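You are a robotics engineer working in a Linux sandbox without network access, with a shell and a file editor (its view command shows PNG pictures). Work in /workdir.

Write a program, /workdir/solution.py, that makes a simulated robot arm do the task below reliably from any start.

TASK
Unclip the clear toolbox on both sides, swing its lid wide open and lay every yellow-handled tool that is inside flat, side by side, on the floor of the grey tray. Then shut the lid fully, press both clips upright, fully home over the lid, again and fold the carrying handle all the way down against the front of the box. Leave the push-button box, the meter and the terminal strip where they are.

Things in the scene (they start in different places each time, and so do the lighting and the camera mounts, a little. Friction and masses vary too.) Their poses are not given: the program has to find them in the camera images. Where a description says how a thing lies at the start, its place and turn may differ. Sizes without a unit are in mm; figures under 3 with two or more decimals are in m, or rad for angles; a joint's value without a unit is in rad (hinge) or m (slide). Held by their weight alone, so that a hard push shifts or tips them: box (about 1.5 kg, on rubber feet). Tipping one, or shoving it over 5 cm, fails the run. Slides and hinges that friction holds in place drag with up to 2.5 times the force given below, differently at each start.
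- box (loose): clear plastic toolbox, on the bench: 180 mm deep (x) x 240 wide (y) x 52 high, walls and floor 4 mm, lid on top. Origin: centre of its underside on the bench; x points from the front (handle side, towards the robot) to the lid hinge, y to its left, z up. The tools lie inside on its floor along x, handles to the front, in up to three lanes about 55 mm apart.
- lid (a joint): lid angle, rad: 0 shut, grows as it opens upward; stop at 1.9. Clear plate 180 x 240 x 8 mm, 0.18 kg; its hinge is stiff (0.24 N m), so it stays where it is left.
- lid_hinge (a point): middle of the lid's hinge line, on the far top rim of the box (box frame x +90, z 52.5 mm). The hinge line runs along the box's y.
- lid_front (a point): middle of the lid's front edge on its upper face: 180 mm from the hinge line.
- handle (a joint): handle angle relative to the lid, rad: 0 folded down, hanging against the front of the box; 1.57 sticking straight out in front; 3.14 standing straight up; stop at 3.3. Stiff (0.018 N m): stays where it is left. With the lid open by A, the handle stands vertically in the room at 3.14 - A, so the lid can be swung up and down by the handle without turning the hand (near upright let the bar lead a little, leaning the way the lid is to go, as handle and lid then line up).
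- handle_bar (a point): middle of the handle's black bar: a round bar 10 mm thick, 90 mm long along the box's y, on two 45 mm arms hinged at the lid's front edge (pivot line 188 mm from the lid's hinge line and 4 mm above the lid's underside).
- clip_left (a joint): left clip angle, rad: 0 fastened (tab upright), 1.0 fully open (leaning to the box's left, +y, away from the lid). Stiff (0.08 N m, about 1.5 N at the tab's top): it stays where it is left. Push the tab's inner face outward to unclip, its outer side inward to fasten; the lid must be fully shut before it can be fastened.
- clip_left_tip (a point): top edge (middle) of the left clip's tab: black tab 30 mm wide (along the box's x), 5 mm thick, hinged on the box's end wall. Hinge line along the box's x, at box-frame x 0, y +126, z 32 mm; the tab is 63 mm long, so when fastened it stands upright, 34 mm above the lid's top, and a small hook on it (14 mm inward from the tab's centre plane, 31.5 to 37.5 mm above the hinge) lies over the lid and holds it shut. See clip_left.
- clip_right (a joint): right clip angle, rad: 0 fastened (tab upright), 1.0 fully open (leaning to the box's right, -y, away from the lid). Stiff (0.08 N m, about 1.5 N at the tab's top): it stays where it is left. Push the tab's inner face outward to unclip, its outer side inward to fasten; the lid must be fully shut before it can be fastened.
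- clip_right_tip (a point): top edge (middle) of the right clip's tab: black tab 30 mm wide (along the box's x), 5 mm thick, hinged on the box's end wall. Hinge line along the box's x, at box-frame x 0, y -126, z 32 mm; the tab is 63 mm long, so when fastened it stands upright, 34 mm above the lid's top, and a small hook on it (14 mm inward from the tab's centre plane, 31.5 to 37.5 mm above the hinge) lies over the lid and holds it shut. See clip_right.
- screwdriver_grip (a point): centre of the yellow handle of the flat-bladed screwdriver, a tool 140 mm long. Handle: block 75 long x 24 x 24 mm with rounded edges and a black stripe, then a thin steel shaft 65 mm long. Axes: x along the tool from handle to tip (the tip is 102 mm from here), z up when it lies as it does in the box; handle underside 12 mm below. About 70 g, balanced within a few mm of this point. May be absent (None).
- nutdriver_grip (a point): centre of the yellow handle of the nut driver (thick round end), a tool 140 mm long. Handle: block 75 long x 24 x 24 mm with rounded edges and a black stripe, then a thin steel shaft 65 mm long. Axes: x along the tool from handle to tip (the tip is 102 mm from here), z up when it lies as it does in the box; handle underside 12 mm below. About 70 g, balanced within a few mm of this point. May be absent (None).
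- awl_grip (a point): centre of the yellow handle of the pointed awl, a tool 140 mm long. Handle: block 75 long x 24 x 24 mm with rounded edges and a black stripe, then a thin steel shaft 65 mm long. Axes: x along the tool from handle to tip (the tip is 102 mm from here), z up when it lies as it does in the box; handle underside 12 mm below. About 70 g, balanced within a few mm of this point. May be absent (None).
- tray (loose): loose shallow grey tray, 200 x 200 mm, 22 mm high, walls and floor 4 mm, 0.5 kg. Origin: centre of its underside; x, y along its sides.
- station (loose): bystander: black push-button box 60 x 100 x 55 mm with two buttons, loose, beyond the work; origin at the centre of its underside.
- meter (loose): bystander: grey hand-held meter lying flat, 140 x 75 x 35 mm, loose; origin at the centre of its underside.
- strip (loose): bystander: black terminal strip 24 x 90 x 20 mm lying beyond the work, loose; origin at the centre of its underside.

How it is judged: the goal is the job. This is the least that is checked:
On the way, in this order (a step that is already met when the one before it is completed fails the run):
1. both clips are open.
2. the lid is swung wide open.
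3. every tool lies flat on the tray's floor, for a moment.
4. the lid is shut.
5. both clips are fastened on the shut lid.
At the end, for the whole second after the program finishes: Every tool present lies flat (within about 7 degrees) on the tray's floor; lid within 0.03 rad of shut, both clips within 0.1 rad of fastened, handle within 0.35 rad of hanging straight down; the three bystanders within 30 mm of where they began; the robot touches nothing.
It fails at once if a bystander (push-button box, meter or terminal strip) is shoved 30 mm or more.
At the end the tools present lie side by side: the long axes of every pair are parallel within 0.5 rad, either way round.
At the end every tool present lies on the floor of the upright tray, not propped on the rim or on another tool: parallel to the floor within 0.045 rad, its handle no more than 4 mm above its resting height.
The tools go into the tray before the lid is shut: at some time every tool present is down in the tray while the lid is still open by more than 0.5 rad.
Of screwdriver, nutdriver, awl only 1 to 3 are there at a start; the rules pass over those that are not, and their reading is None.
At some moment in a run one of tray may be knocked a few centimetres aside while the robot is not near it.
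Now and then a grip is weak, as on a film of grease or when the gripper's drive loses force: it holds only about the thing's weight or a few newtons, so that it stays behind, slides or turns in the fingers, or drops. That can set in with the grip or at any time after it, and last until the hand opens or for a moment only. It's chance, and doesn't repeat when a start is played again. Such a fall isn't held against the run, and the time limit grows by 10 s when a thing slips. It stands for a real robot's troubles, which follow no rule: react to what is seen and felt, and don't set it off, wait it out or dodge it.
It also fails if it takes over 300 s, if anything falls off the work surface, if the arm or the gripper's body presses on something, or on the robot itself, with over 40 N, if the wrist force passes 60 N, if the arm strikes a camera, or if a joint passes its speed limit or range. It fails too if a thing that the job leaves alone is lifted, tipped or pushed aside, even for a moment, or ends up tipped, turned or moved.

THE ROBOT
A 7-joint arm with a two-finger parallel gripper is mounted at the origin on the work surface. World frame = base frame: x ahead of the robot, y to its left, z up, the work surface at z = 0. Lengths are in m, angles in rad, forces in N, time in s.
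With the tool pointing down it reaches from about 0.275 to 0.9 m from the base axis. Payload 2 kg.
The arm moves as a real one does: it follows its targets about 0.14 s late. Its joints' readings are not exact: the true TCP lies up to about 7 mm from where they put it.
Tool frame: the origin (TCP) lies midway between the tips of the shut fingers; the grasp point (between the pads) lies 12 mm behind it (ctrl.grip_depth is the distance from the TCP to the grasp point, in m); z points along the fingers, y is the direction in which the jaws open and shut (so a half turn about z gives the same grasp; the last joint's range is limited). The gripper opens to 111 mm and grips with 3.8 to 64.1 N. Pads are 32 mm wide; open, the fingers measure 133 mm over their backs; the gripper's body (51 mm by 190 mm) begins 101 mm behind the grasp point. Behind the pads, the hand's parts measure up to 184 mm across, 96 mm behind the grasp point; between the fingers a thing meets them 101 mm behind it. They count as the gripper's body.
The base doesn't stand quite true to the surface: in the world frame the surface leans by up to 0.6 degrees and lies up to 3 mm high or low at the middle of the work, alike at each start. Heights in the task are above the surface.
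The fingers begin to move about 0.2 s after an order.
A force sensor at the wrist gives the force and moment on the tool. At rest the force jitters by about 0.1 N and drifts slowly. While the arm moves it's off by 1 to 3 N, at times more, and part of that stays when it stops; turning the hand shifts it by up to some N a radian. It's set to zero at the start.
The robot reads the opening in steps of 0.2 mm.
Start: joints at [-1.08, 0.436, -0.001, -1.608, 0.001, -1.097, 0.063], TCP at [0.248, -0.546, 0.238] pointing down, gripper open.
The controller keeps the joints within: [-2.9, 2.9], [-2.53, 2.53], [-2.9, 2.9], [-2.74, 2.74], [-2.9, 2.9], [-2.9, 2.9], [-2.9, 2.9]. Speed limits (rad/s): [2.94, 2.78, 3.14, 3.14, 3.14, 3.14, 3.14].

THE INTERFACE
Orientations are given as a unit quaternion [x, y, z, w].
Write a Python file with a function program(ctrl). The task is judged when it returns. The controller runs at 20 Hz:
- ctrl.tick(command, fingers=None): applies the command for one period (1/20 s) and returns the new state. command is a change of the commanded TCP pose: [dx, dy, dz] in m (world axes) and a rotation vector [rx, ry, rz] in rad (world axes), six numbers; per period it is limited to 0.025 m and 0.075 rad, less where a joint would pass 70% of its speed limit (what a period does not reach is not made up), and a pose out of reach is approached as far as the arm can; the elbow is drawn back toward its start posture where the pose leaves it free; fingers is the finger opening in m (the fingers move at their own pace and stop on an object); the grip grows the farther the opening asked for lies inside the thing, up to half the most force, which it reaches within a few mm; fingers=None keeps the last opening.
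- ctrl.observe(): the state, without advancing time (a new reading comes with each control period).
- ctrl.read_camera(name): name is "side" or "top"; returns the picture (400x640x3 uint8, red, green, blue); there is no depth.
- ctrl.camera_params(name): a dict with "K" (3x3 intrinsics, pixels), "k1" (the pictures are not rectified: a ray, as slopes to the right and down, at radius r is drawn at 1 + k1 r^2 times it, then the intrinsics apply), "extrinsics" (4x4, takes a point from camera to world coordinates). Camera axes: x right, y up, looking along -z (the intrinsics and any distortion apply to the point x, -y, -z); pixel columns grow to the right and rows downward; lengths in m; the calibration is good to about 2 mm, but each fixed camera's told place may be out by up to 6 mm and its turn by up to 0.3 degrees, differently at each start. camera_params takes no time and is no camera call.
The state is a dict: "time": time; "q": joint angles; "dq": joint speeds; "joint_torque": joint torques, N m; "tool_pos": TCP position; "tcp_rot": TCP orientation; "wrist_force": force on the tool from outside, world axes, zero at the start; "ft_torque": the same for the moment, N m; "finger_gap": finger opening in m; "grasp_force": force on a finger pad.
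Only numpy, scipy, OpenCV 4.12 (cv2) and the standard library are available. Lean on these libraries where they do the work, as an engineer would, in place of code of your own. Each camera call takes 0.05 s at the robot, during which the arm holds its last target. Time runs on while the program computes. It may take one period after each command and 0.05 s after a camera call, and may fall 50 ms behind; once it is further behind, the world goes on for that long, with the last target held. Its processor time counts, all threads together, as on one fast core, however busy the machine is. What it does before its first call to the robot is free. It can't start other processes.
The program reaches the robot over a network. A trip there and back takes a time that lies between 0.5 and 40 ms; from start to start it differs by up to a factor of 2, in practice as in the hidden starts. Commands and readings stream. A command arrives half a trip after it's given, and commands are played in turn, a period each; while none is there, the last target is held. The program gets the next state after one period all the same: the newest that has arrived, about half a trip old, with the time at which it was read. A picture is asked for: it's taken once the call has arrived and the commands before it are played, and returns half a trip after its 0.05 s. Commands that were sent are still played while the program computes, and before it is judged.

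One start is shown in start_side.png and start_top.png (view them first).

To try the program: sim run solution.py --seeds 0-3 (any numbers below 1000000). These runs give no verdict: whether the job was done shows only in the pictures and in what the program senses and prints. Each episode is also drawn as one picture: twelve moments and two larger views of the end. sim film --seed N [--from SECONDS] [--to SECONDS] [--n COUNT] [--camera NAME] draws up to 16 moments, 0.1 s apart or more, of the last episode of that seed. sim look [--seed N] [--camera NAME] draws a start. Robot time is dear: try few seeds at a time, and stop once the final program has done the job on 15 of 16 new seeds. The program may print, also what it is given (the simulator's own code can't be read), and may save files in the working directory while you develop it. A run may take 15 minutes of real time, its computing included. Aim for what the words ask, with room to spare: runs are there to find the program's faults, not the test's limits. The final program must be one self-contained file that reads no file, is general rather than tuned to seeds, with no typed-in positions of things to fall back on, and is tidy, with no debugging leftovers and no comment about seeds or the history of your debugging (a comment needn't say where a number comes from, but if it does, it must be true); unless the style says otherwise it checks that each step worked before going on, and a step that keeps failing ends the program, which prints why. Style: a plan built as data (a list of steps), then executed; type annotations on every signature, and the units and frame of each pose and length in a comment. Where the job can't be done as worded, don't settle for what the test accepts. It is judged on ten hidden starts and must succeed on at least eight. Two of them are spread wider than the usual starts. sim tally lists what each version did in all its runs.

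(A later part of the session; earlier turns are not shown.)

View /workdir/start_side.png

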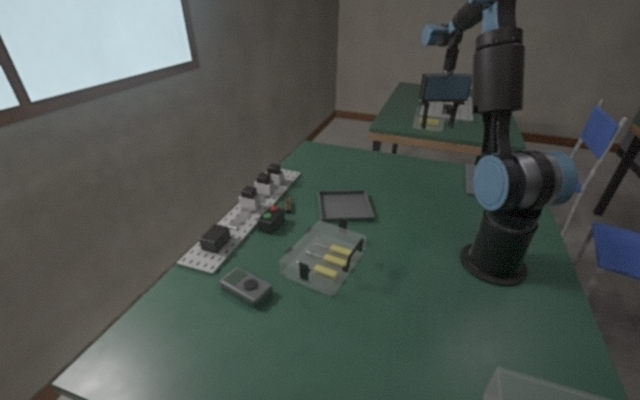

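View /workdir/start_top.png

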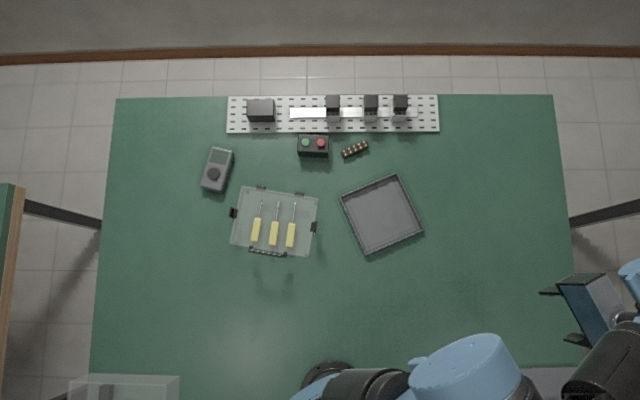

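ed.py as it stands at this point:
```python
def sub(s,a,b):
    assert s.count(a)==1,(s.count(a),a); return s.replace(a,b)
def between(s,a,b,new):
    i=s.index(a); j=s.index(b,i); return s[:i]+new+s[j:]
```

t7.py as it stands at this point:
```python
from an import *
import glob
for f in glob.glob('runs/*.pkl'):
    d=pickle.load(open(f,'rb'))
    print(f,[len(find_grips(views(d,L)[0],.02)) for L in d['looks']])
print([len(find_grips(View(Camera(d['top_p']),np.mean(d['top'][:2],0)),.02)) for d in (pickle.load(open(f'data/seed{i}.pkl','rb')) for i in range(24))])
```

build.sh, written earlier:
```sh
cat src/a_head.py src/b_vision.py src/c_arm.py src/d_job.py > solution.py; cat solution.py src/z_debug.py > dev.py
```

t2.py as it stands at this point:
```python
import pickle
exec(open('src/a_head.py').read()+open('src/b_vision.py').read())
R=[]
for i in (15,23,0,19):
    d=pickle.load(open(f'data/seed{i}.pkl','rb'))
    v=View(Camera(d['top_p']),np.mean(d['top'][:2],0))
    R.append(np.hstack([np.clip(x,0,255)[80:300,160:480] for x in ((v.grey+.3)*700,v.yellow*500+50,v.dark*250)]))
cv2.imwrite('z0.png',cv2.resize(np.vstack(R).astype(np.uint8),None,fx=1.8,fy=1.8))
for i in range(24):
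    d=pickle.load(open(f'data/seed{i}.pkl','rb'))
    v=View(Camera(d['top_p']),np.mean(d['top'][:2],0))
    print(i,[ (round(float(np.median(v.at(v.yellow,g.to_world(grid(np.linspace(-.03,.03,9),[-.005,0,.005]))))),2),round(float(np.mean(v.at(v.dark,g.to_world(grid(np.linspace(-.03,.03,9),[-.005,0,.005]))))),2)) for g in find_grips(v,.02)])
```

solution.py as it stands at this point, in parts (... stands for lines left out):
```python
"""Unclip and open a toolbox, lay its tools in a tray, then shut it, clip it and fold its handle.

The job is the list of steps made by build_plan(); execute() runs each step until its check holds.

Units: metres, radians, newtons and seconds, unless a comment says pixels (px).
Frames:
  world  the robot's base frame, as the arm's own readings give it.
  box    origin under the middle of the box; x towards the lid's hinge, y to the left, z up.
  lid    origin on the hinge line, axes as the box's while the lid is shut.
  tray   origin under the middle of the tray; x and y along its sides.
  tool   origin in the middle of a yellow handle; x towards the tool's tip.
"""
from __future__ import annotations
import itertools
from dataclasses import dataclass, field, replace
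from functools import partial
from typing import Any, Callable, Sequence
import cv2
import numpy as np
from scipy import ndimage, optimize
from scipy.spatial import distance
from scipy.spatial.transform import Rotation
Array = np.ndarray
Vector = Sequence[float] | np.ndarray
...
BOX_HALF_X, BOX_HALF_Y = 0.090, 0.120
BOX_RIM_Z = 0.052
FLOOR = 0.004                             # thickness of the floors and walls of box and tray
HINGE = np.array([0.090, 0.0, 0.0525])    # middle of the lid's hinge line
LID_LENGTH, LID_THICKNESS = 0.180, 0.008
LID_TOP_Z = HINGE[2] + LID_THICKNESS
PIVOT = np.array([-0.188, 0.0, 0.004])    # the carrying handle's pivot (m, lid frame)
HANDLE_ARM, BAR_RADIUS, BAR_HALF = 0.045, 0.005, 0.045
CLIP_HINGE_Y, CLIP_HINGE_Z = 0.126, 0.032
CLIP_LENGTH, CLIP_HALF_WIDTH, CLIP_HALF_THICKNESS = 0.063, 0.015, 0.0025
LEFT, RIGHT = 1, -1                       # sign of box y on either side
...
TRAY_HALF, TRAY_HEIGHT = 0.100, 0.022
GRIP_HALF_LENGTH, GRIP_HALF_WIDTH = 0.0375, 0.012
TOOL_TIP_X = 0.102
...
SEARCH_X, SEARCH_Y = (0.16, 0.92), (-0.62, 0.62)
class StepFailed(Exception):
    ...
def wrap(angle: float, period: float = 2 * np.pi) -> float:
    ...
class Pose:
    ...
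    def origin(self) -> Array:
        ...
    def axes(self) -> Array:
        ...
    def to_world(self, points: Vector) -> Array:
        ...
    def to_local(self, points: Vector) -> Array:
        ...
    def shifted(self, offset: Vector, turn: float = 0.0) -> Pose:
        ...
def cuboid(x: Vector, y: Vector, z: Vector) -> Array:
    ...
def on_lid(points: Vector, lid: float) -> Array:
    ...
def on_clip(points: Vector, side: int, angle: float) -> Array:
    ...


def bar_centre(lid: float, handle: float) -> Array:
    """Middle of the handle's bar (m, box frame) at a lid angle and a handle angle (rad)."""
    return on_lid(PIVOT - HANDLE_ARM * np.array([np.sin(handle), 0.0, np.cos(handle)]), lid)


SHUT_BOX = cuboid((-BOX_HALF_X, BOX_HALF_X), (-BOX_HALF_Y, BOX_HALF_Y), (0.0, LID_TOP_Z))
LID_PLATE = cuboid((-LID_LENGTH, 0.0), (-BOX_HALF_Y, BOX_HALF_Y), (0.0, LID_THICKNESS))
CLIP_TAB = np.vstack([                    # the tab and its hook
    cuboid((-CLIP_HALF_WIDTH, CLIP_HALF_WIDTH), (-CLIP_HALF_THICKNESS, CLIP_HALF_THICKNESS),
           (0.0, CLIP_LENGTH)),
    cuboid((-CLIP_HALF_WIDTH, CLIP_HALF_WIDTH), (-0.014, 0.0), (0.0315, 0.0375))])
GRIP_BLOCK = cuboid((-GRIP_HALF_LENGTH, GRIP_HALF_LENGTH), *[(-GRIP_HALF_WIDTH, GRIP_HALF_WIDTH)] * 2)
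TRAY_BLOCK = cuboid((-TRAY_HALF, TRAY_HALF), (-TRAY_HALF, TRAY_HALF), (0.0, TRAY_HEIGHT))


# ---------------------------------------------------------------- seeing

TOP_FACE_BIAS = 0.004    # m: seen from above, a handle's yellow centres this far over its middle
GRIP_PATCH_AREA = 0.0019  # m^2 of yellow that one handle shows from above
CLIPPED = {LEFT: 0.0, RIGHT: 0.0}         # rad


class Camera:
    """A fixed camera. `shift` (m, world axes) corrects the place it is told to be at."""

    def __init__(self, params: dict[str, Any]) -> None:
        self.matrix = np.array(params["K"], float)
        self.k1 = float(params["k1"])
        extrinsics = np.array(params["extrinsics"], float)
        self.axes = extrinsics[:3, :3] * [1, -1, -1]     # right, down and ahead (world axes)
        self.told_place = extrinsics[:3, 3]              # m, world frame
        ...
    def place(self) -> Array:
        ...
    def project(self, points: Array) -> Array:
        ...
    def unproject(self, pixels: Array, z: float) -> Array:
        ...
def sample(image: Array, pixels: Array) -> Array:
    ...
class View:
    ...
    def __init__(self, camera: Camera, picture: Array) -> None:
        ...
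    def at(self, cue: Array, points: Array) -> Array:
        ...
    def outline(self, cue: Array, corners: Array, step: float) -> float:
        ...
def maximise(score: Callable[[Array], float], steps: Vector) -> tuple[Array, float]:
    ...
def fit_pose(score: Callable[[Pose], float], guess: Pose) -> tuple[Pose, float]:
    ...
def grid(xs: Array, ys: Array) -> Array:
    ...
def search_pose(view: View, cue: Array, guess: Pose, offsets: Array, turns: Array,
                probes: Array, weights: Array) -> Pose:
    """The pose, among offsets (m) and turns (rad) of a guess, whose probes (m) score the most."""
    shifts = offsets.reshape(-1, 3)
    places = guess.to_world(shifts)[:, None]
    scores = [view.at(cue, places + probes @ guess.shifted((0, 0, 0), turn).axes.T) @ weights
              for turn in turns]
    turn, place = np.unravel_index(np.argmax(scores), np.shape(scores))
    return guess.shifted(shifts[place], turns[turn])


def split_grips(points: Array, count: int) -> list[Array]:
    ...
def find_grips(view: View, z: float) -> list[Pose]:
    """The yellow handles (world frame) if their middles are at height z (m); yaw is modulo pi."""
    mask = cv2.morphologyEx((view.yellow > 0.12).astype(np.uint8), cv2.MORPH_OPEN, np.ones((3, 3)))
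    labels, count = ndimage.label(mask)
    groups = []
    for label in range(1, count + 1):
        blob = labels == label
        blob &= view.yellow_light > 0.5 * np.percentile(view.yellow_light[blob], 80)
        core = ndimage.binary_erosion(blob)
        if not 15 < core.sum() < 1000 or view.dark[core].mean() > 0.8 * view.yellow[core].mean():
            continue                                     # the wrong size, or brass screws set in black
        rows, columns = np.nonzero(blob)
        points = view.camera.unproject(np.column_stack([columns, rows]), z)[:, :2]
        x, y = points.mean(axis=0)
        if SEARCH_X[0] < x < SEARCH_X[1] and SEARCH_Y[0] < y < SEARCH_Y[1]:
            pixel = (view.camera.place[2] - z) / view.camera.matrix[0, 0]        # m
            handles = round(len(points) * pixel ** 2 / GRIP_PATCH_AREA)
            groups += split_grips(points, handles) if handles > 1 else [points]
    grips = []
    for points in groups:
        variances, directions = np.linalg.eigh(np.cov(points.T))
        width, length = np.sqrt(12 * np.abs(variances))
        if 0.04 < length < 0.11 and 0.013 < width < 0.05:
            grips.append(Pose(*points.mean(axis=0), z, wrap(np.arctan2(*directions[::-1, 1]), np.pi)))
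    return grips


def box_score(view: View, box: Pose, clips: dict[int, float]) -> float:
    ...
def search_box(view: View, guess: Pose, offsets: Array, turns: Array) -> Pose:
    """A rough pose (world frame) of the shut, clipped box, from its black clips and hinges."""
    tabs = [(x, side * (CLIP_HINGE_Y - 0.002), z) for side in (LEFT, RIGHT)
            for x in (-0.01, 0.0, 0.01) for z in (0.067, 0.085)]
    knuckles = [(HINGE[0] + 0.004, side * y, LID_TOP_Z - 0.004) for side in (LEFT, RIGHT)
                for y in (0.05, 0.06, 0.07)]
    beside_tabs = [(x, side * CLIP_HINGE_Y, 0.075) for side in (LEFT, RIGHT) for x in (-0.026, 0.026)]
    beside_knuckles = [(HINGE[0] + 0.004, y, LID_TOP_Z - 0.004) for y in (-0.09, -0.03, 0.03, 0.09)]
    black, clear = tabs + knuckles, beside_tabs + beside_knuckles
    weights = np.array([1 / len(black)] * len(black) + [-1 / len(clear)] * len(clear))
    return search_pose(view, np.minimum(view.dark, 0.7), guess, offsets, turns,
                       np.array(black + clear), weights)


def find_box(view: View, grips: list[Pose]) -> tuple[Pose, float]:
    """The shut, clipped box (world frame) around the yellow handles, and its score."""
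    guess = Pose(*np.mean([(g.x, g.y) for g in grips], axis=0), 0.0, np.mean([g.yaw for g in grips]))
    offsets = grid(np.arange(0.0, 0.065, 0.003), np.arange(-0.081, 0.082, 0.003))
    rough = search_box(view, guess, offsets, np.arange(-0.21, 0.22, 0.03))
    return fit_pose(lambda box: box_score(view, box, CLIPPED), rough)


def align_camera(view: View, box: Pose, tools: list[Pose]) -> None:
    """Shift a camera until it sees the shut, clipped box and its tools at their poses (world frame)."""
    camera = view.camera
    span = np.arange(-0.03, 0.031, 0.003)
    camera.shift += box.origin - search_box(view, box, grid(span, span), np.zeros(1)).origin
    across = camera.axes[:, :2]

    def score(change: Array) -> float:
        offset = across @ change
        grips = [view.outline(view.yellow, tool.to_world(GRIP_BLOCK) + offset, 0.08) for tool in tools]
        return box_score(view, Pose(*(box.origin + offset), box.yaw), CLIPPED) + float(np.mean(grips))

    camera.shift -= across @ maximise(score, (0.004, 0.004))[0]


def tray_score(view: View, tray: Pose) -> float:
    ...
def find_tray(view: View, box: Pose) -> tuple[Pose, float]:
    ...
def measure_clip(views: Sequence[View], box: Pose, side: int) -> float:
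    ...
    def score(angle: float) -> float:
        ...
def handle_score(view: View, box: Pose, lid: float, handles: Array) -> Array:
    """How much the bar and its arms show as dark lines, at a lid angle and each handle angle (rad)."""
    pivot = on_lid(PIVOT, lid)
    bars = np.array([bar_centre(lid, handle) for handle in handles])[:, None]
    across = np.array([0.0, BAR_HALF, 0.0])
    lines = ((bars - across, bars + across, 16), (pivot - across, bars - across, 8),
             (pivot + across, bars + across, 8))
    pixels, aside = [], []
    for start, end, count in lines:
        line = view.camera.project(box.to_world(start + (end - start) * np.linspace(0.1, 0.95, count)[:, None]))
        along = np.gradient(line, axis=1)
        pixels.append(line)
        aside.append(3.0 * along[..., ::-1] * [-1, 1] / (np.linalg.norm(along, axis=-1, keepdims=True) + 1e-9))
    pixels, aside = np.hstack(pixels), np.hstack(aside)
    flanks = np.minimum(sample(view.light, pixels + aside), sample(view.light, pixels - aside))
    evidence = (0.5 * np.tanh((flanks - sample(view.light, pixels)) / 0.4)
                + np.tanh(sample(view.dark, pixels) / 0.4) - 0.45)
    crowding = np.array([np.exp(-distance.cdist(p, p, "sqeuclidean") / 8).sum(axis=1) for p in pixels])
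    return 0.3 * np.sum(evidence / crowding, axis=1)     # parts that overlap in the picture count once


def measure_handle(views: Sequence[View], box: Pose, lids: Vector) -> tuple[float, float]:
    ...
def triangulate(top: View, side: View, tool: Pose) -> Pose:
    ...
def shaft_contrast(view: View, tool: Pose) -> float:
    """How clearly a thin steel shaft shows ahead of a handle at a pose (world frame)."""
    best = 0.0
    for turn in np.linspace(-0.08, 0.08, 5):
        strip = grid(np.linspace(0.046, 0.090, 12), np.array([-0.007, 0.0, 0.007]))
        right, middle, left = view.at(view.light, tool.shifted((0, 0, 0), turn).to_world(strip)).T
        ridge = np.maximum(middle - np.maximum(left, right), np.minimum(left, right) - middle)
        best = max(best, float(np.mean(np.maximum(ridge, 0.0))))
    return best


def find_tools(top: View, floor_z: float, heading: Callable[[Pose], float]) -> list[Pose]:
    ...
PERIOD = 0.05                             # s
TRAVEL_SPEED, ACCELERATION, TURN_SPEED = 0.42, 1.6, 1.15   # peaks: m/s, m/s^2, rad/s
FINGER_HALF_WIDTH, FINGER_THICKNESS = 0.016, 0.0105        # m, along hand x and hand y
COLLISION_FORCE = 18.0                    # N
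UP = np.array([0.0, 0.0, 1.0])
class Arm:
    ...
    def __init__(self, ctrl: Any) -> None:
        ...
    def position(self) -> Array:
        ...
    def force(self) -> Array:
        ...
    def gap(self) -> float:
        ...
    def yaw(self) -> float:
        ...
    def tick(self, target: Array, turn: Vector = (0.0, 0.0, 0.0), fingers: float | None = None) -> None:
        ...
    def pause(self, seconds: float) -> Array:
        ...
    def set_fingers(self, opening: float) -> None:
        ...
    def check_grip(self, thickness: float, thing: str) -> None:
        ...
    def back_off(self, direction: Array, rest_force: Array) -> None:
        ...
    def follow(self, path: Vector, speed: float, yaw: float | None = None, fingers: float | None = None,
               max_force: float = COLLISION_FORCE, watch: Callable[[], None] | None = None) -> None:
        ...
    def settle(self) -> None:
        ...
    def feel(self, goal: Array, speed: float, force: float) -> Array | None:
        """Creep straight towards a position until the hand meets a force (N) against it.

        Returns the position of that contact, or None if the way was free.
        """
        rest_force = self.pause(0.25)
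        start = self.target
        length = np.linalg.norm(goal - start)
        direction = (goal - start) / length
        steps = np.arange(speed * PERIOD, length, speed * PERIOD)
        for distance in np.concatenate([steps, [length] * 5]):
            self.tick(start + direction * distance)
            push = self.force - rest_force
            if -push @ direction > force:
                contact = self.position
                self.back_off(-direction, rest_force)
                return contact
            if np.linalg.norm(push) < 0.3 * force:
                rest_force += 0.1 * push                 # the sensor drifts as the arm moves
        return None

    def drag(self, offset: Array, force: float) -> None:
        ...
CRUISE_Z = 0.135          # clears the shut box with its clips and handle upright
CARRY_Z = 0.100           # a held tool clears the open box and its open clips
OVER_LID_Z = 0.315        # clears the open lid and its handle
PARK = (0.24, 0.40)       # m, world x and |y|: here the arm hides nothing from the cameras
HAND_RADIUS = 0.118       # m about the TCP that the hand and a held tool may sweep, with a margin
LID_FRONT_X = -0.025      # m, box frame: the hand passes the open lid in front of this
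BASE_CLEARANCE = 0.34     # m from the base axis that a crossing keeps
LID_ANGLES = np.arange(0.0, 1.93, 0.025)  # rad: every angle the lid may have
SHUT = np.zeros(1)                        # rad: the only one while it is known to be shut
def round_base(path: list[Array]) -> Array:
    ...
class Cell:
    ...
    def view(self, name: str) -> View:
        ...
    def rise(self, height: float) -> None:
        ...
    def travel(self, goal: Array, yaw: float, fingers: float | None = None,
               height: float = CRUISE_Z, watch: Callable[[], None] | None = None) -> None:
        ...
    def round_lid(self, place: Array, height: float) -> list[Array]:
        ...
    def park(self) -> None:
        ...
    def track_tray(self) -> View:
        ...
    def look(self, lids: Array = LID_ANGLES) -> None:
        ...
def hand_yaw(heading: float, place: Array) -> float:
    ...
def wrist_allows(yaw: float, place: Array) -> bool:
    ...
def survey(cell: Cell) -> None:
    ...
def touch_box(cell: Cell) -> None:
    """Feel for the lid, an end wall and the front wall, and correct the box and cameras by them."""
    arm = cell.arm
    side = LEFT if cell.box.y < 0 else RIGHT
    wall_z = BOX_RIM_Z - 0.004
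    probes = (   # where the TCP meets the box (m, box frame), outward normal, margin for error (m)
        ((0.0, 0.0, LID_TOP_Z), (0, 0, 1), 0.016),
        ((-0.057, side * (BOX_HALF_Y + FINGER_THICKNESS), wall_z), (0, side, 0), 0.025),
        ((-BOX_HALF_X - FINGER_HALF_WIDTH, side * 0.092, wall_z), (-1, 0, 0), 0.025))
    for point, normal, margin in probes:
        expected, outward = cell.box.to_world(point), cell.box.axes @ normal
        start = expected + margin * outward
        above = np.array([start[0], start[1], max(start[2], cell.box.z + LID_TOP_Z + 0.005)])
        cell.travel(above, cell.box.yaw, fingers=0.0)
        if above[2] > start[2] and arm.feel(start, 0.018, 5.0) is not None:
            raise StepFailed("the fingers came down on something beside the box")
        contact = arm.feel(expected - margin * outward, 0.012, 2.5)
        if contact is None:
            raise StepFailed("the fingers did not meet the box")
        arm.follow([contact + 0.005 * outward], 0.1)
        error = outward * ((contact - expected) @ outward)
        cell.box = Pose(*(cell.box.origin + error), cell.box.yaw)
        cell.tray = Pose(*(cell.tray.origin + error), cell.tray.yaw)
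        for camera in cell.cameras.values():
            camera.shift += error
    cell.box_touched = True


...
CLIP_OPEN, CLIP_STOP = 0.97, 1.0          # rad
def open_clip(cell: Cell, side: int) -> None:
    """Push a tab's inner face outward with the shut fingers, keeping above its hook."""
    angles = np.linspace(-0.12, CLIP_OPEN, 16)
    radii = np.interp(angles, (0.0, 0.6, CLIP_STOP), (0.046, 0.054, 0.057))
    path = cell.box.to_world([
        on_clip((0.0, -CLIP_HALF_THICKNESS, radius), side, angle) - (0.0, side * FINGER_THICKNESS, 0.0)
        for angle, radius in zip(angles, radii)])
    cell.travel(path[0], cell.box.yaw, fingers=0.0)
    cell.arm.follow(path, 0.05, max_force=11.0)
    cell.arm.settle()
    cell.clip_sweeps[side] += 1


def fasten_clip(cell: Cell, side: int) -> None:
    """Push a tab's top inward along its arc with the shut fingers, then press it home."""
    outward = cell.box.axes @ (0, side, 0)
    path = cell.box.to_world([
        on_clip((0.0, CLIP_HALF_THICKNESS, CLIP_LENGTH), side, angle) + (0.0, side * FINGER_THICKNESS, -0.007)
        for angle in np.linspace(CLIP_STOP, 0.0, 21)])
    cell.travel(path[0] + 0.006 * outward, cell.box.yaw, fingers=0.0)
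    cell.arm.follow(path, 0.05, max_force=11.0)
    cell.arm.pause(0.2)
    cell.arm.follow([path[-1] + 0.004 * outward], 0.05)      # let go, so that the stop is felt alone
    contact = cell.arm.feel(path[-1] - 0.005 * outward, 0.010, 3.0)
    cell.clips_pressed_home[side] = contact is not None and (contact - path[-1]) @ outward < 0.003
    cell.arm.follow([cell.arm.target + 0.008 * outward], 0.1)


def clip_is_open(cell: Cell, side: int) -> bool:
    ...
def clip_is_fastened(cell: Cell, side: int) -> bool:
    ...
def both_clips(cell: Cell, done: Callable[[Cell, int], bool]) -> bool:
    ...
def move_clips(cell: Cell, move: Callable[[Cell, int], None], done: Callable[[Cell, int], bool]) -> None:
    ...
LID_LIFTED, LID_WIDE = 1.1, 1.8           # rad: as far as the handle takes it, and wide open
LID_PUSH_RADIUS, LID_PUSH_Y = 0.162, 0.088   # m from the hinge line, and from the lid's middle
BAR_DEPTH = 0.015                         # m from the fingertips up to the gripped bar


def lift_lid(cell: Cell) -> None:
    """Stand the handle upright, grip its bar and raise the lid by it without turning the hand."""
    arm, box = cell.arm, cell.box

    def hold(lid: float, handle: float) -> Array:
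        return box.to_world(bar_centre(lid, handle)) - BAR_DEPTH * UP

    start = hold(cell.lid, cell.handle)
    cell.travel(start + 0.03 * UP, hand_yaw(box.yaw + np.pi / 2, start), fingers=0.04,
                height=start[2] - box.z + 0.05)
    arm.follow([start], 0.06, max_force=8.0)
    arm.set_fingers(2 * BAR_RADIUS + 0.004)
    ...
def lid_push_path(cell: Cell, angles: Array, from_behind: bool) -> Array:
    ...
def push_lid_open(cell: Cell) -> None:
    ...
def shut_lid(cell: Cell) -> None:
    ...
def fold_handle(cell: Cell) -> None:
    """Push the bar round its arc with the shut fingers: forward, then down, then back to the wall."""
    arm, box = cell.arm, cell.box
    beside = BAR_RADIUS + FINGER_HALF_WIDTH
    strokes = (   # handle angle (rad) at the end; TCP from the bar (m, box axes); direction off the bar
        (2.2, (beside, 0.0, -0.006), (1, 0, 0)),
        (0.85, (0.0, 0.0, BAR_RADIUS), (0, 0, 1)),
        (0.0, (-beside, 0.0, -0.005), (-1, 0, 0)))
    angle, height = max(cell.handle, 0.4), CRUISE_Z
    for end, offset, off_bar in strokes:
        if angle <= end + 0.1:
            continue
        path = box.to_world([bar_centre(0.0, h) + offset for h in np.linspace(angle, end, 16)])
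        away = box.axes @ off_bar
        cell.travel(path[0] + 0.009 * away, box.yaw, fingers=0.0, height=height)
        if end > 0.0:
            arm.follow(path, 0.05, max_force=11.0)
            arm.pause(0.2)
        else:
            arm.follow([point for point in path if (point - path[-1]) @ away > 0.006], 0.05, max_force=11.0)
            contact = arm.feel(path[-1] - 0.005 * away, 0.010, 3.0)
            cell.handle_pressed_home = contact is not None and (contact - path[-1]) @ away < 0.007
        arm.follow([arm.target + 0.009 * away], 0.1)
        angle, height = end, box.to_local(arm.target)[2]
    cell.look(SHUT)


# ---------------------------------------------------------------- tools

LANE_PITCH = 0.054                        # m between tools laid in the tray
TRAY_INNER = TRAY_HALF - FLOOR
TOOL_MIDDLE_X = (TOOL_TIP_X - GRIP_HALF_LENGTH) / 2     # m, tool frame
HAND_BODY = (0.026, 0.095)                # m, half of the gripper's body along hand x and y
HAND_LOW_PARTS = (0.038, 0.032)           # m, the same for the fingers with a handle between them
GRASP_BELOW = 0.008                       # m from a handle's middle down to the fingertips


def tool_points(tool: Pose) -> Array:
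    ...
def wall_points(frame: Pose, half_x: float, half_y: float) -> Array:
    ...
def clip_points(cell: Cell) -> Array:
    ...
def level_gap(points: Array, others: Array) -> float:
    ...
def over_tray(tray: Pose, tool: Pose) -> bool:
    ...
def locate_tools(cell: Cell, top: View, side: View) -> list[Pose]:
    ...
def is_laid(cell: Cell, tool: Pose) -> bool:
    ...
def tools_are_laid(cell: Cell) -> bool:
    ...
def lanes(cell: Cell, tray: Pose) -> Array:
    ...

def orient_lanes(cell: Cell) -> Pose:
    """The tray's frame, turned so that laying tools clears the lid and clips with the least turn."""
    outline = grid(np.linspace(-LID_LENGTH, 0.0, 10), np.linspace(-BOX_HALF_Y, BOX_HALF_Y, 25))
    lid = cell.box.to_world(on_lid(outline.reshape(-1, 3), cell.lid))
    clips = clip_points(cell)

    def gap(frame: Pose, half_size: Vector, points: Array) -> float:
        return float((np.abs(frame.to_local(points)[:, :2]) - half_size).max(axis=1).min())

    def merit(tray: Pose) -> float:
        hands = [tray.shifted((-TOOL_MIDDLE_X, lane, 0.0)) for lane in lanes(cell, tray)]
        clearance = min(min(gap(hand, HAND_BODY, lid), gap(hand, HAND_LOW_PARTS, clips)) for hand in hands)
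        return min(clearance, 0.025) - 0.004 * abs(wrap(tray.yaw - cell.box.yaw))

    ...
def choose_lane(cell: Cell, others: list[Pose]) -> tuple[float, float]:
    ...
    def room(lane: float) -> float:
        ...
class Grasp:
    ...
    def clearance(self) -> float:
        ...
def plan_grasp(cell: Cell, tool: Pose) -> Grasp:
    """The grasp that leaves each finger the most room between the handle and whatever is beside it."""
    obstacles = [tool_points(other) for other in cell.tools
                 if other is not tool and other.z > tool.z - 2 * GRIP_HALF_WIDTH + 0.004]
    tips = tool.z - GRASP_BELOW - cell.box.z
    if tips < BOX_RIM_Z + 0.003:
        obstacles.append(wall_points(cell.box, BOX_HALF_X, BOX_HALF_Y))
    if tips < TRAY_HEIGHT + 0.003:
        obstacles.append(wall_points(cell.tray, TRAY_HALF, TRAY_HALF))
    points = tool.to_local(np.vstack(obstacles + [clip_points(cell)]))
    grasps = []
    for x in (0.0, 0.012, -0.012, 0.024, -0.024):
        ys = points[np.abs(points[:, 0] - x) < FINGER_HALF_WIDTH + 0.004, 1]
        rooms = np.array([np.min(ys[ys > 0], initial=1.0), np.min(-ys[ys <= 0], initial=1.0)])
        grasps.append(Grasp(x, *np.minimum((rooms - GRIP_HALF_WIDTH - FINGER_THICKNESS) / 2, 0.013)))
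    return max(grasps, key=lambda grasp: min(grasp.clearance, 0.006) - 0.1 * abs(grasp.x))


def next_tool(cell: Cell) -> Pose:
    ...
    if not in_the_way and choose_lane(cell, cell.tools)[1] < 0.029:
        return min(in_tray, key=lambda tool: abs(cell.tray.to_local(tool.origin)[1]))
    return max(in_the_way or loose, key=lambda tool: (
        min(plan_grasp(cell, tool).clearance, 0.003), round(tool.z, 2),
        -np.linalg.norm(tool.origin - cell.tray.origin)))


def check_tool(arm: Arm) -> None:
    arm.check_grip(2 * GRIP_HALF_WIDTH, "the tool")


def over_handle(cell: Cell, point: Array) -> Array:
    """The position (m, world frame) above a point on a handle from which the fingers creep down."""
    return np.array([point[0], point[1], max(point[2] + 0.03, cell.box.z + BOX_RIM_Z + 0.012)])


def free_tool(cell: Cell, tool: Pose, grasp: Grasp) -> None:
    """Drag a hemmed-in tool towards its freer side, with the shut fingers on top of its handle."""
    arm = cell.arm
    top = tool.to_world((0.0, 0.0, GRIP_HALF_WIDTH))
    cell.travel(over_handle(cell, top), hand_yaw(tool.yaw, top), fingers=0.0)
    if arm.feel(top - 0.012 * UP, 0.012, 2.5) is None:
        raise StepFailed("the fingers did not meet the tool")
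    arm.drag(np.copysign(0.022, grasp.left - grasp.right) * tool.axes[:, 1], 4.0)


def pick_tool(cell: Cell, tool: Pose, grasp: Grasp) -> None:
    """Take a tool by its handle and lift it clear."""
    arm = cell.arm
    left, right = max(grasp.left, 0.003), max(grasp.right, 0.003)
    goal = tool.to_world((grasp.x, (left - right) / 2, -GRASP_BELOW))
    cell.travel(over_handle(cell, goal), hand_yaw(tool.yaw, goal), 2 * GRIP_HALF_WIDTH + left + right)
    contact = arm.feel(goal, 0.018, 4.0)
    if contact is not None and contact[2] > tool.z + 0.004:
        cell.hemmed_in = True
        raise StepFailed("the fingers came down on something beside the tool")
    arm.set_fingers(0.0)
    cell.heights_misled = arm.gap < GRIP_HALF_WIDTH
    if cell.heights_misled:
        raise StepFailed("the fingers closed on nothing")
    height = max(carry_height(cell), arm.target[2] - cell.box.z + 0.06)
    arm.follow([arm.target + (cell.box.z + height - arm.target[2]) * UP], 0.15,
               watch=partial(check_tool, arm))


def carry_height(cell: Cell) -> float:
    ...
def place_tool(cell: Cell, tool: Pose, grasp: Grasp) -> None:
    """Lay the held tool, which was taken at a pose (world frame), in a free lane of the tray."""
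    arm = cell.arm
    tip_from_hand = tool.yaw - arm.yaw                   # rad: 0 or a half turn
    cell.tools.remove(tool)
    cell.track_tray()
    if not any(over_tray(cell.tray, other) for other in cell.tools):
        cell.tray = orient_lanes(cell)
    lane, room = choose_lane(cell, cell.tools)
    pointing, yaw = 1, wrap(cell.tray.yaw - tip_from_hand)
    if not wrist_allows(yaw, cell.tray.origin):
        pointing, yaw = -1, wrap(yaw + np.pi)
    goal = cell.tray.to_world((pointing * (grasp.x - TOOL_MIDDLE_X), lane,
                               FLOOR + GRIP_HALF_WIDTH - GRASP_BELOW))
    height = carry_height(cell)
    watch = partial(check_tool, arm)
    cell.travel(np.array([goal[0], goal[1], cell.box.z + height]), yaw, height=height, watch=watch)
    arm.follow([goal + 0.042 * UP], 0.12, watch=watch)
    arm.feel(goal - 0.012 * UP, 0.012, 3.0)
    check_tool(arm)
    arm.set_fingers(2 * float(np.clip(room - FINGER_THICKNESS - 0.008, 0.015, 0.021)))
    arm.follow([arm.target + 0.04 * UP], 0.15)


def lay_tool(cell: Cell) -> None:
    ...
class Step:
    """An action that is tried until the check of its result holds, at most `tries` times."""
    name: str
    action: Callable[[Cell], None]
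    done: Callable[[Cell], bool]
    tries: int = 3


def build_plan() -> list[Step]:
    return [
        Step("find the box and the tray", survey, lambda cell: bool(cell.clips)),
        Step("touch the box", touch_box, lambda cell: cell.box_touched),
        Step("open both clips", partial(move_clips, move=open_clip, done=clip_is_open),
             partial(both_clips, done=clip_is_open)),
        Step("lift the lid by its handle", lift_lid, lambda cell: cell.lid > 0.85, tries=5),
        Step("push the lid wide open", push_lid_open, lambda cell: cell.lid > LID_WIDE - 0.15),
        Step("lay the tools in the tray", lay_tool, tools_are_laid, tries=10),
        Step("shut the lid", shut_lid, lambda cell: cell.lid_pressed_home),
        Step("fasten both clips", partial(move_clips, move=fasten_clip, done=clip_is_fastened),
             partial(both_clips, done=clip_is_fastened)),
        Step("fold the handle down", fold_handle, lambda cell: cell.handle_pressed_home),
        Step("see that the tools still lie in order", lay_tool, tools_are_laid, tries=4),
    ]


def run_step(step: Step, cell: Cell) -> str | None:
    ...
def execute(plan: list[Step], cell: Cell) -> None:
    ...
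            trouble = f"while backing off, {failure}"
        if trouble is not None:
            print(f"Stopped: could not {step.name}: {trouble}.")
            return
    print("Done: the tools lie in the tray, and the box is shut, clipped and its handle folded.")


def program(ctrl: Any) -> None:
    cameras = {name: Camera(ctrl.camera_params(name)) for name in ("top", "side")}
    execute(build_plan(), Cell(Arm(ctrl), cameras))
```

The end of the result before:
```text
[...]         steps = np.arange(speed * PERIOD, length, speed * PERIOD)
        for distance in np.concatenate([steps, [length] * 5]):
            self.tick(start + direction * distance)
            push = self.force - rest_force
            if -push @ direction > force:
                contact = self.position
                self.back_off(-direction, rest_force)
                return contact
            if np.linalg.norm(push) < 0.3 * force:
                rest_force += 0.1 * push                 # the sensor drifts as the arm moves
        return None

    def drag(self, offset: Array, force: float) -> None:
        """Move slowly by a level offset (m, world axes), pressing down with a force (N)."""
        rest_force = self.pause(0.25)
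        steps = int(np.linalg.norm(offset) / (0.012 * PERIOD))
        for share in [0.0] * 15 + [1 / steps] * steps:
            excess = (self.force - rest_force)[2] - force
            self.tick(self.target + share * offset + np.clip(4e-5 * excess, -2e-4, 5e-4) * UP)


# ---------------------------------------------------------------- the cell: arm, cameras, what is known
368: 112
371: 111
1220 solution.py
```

```bash
cd /workdir; python3 - <<'E'
from ed import *
s=open('src/a_head.py').read()
s=sub(s,"SHUT_BOX =","# Corners (m) of the bodies that are fitted to the pictures, each in its own frame.\nSHUT_BOX =")
s=sub(s,"# the tab and its hook","# the tab and its hook, along the axes of on_clip()")
s=sub(s,"Units: metres, radians, newtons and seconds, unless a comment says pixels (px).","Units: metres, radians, newtons and seconds, unless a comment says pixels (px).\nA \"grip\" is a tool's yellow handle; \"the handle\" alone is the box's carrying handle.".replace("A \"grip\" is a tool's yellow handle; \"the handle\" alone is the box's carrying handle.","In names, `grip` is a tool's yellow handle and `handle` mostly the box's carrying handle.".replace(" mostly","")))
open('src/a_head.py','w').write(s)
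s=open('src/b_vision.py').read()
s=between(s,"TOP_FACE_BIAS = ","\n\nclass Camera","""TOP_FACE_BIAS = 0.004                     # m: from above, a grip's yellow centres this far over its middle
GRIP_PATCH_AREA = 0.0019                  # m^2 of yellow that one grip shows from above
CLIPPED = {LEFT: 0.0, RIGHT: 0.0}         # rad: the angles of fastened clips
""")
s=between(s,"        line = view.camera.project(box.to_world(start","    pixels, aside = np.hstack",'''        points = start + (end - start) * np.linspace(0.1, 0.95, count)[:, None]
        pixels.append(view.camera.project(box.to_world(points)))
        normal = np.gradient(pixels[-1], axis=1)[..., ::-1] * [-1, 1]
        aside.append(3.0 * normal / (np.linalg.norm(normal, axis=-1, keepdims=True) + 1e-9))     # px
''')
s=sub(s,"""            handles = round(len(points) * pixel ** 2 / GRIP_PATCH_AREA)
            groups += split_grips(points, handles) if handles > 1 else [points]""","""            touching = round(len(points) * pixel ** 2 / GRIP_PATCH_AREA)
            groups += split_grips(points, touching) if touching > 1 else [points]""")
s=sub(s,'''    """The pose, among offsets (m) and turns (rad) of a guess, whose probes (m) score the most."""''','''    """The pose (world frame), among offsets and turns of a guess, whose probes score the most.

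    Offsets (m) are along the guess's axes, turns are in rad, and probes (m) are in the pose's frame.
    """''')
s=sub(s,'''from its black clips and hinges."""\n''','''from its black clips and hinges."""\n    # Probes (m, box frame) on the black parts and beside them.\n''')
s=sub(s,"np.arange(-0.081, 0.082, 0.003))\n","np.arange(-0.081, 0.082, 0.003))    # m, box axes\n")
s=sub(s,"    span = np.arange(-0.03, 0.031, 0.003)\n","    span = np.arange(-0.03, 0.031, 0.003)                # m, along box x and y\n")
s=sub(s,"np.array([-0.007, 0.0, 0.007]))\n","np.array([-0.007, 0.0, 0.007]))     # m, tool frame\n")
open('src/b_vision.py','w').write(s)
s=open('src/c_arm.py').read()
s=sub(s,"for distance in np.concatenate([steps, [length] * 5]):\n            self.tick(start + direction * distance)","for travelled in np.concatenate([steps, [length] * 5]):\n            self.tick(start + direction * travelled)")
s=sub(s,"Creep straight towards a position until","Creep at `speed` (m/s) straight towards a position until")
open('src/c_arm.py','w').write(s)
s=open('src/d_job.py').read()
s=s.replace("over_handle","over_grip")
s=sub(s,"    wall_z = BOX_RIM_Z - 0.004\n","    wall_z = BOX_RIM_Z - 0.004                           # m, box frame\n")
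s=sub(s,"(0.046, 0.054, 0.057))\n","(0.046, 0.054, 0.057))    # m from the clip's hinge\n")
s=sub(s,"    path = cell.box.to_world([\n        on_clip((0.0, -CLIP","    path = cell.box.to_world([                           # m, world frame\n        on_clip((0.0, -CLIP")
s=sub(s,"    path = cell.box.to_world([\n        on_clip((0.0, CLIP","    path = cell.box.to_world([                           # m, world frame\n        on_clip((0.0, CLIP")
s=sub(s,"    def hold(lid: float, handle: float) -> Array:\n","    def hold(lid: float, handle: float) -> Array:\n        \"\"\"The TCP's position (m, world frame) on the bar at a lid angle and a handle angle (rad).\"\"\"\n")
s=sub(s,"    def gap(frame: Pose, half_size: Vector, points: Array) -> float:\n","    def gap(frame: Pose, half_size: Vector, points: Array) -> float:\n        \"\"\"How far (m) points (m, world frame) stay outside a level rectangle about a frame.\"\"\"\n")
s=sub(s,"TRAY_INNER = TRAY_HALF - FLOOR\n","TRAY_INNER = TRAY_HALF - FLOOR            # m, tray frame: the inner faces of the rim\n")
s=sub(s,"    tips = tool.z - GRASP_BELOW - cell.box.z\n","    tips = tool.z - GRASP_BELOW - cell.box.z             # m above the bench\n")
s=sub(s,"    goal = tool.to_world((grasp.x, (left - right) / 2, -GRASP_BELOW))\n","    goal = tool.to_world((grasp.x, (left - right) / 2, -GRASP_BELOW))    # m, world frame\n")
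s=sub(s,"    top = tool.to_world((0.0, 0.0, GRIP_HALF_WIDTH))\n","    top = tool.to_world((0.0, 0.0, GRIP_HALF_WIDTH))     # m, world frame\n")
s=sub(s,"                               FLOOR + GRIP_HALF_WIDTH - GRASP_BELOW))\n","                               FLOOR + GRIP_HALF_WIDTH - GRASP_BELOW))   # m, world frame\n")
s=sub(s,"    beside = BAR_RADIUS + FINGER_HALF_WIDTH\n","    beside = BAR_RADIUS + FINGER_HALF_WIDTH              # m, along box x\n")
s=sub(s,'''    """Take a tool by its handle and lift it clear."""''','''    """Take the tool at a pose (world frame) by its handle and lift it clear."""''')
s=sub(s,"def check_tool(arm: Arm) -> None:\n","def check_tool(arm: Arm) -> None:\n    \"\"\"Fail if the fingers no longer hold a tool by its handle.\"\"\"\n")
s=sub(s,"def build_plan() -> list[Step]:\n","def build_plan() -> list[Step]:\n    \"\"\"The job, as the steps to be taken in order.\"\"\"\n")
s=sub(s,"def program(ctrl: Any) -> None:\n","def program(ctrl: Any) -> None:\n    \"\"\"Do the job with the robot behind `ctrl`.\"\"\"\n")
open('src/d_job.py','w').write(s)
E
sh build.sh; awk 'length>110{print FNR": "length}' solution.py; python3 t7.py | tail -3; md5sum solution.py; sim run solution.py --seeds 300-303
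```

```text
runs/0.329218.pkl [3, 3, 3, 3, 3, 3, 3, 3, 3, 3, 3]
runs/0.355704.pkl [2, 2, 2, 2, 2, 2, 2, 2, 2, 2]
[2, 2, 3, 1, 2, 1, 2, 2, 3, 1, 1, 2, 3, 2, 1, 2, 2, 2, 3, 1, 3, 3, 3, 2]
451ce05cc83b55449275433ae7e12616  solution.py
seed 300: ran (132.38 s, 4.08 s of it while the program computed)
  peaks (forces smoothed over 0.04 s; joint_speed as a share of its limit): {'wrist_N': 27.0, 'joint_speed': 0.44}
  printed:
    Done: the tools lie in the tray, and the box is shut, clipped and its handle folded.
seed 301: ran (113.78 s, 3.22 s of it while the program computed)
  peaks (forces smoothed over 0.04 s; joint_speed as a share of its limit): {'wrist_N': 34.08, 'joint_speed': 0.5}
  printed:
    Done: the tools lie in the tray, and the box is shut, clipped and its handle folded.
seed 302: ran (124.44 s, 3.83 s of it while the program computed)
  peaks (forces smoothed over 0.04 s; joint_speed as a share of its limit): {'wrist_N': 27.48, 'joint_speed': 0.53}
  printed:
    lift the lid by its handle: the hand met an unexpected 20 N
    Done: the tools lie in the tray, and the box is shut, clipped and its handle folded.
seed 303: ran (96.34 s, 2.82 s of it while the program computed)
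  peaks (forces smoothed over 0.04 s; joint_speed as a share of its limit): {'wrist_N': 21.25, 'joint_speed': 0.58}
  printed:
    Done: the tools lie in the tray, and the box is shut, clipped and its handle folded.
seed 300 drawn, picture: /workdir/pics/film_117_300.png
seed 301 drawn, picture: /workdir/pics/film_117_301.png
seed 302 drawn, picture: /workdir/pics/film_117_302.png
seed 303 drawn, picture: /workdir/pics/film_117_303.png
4 run
```

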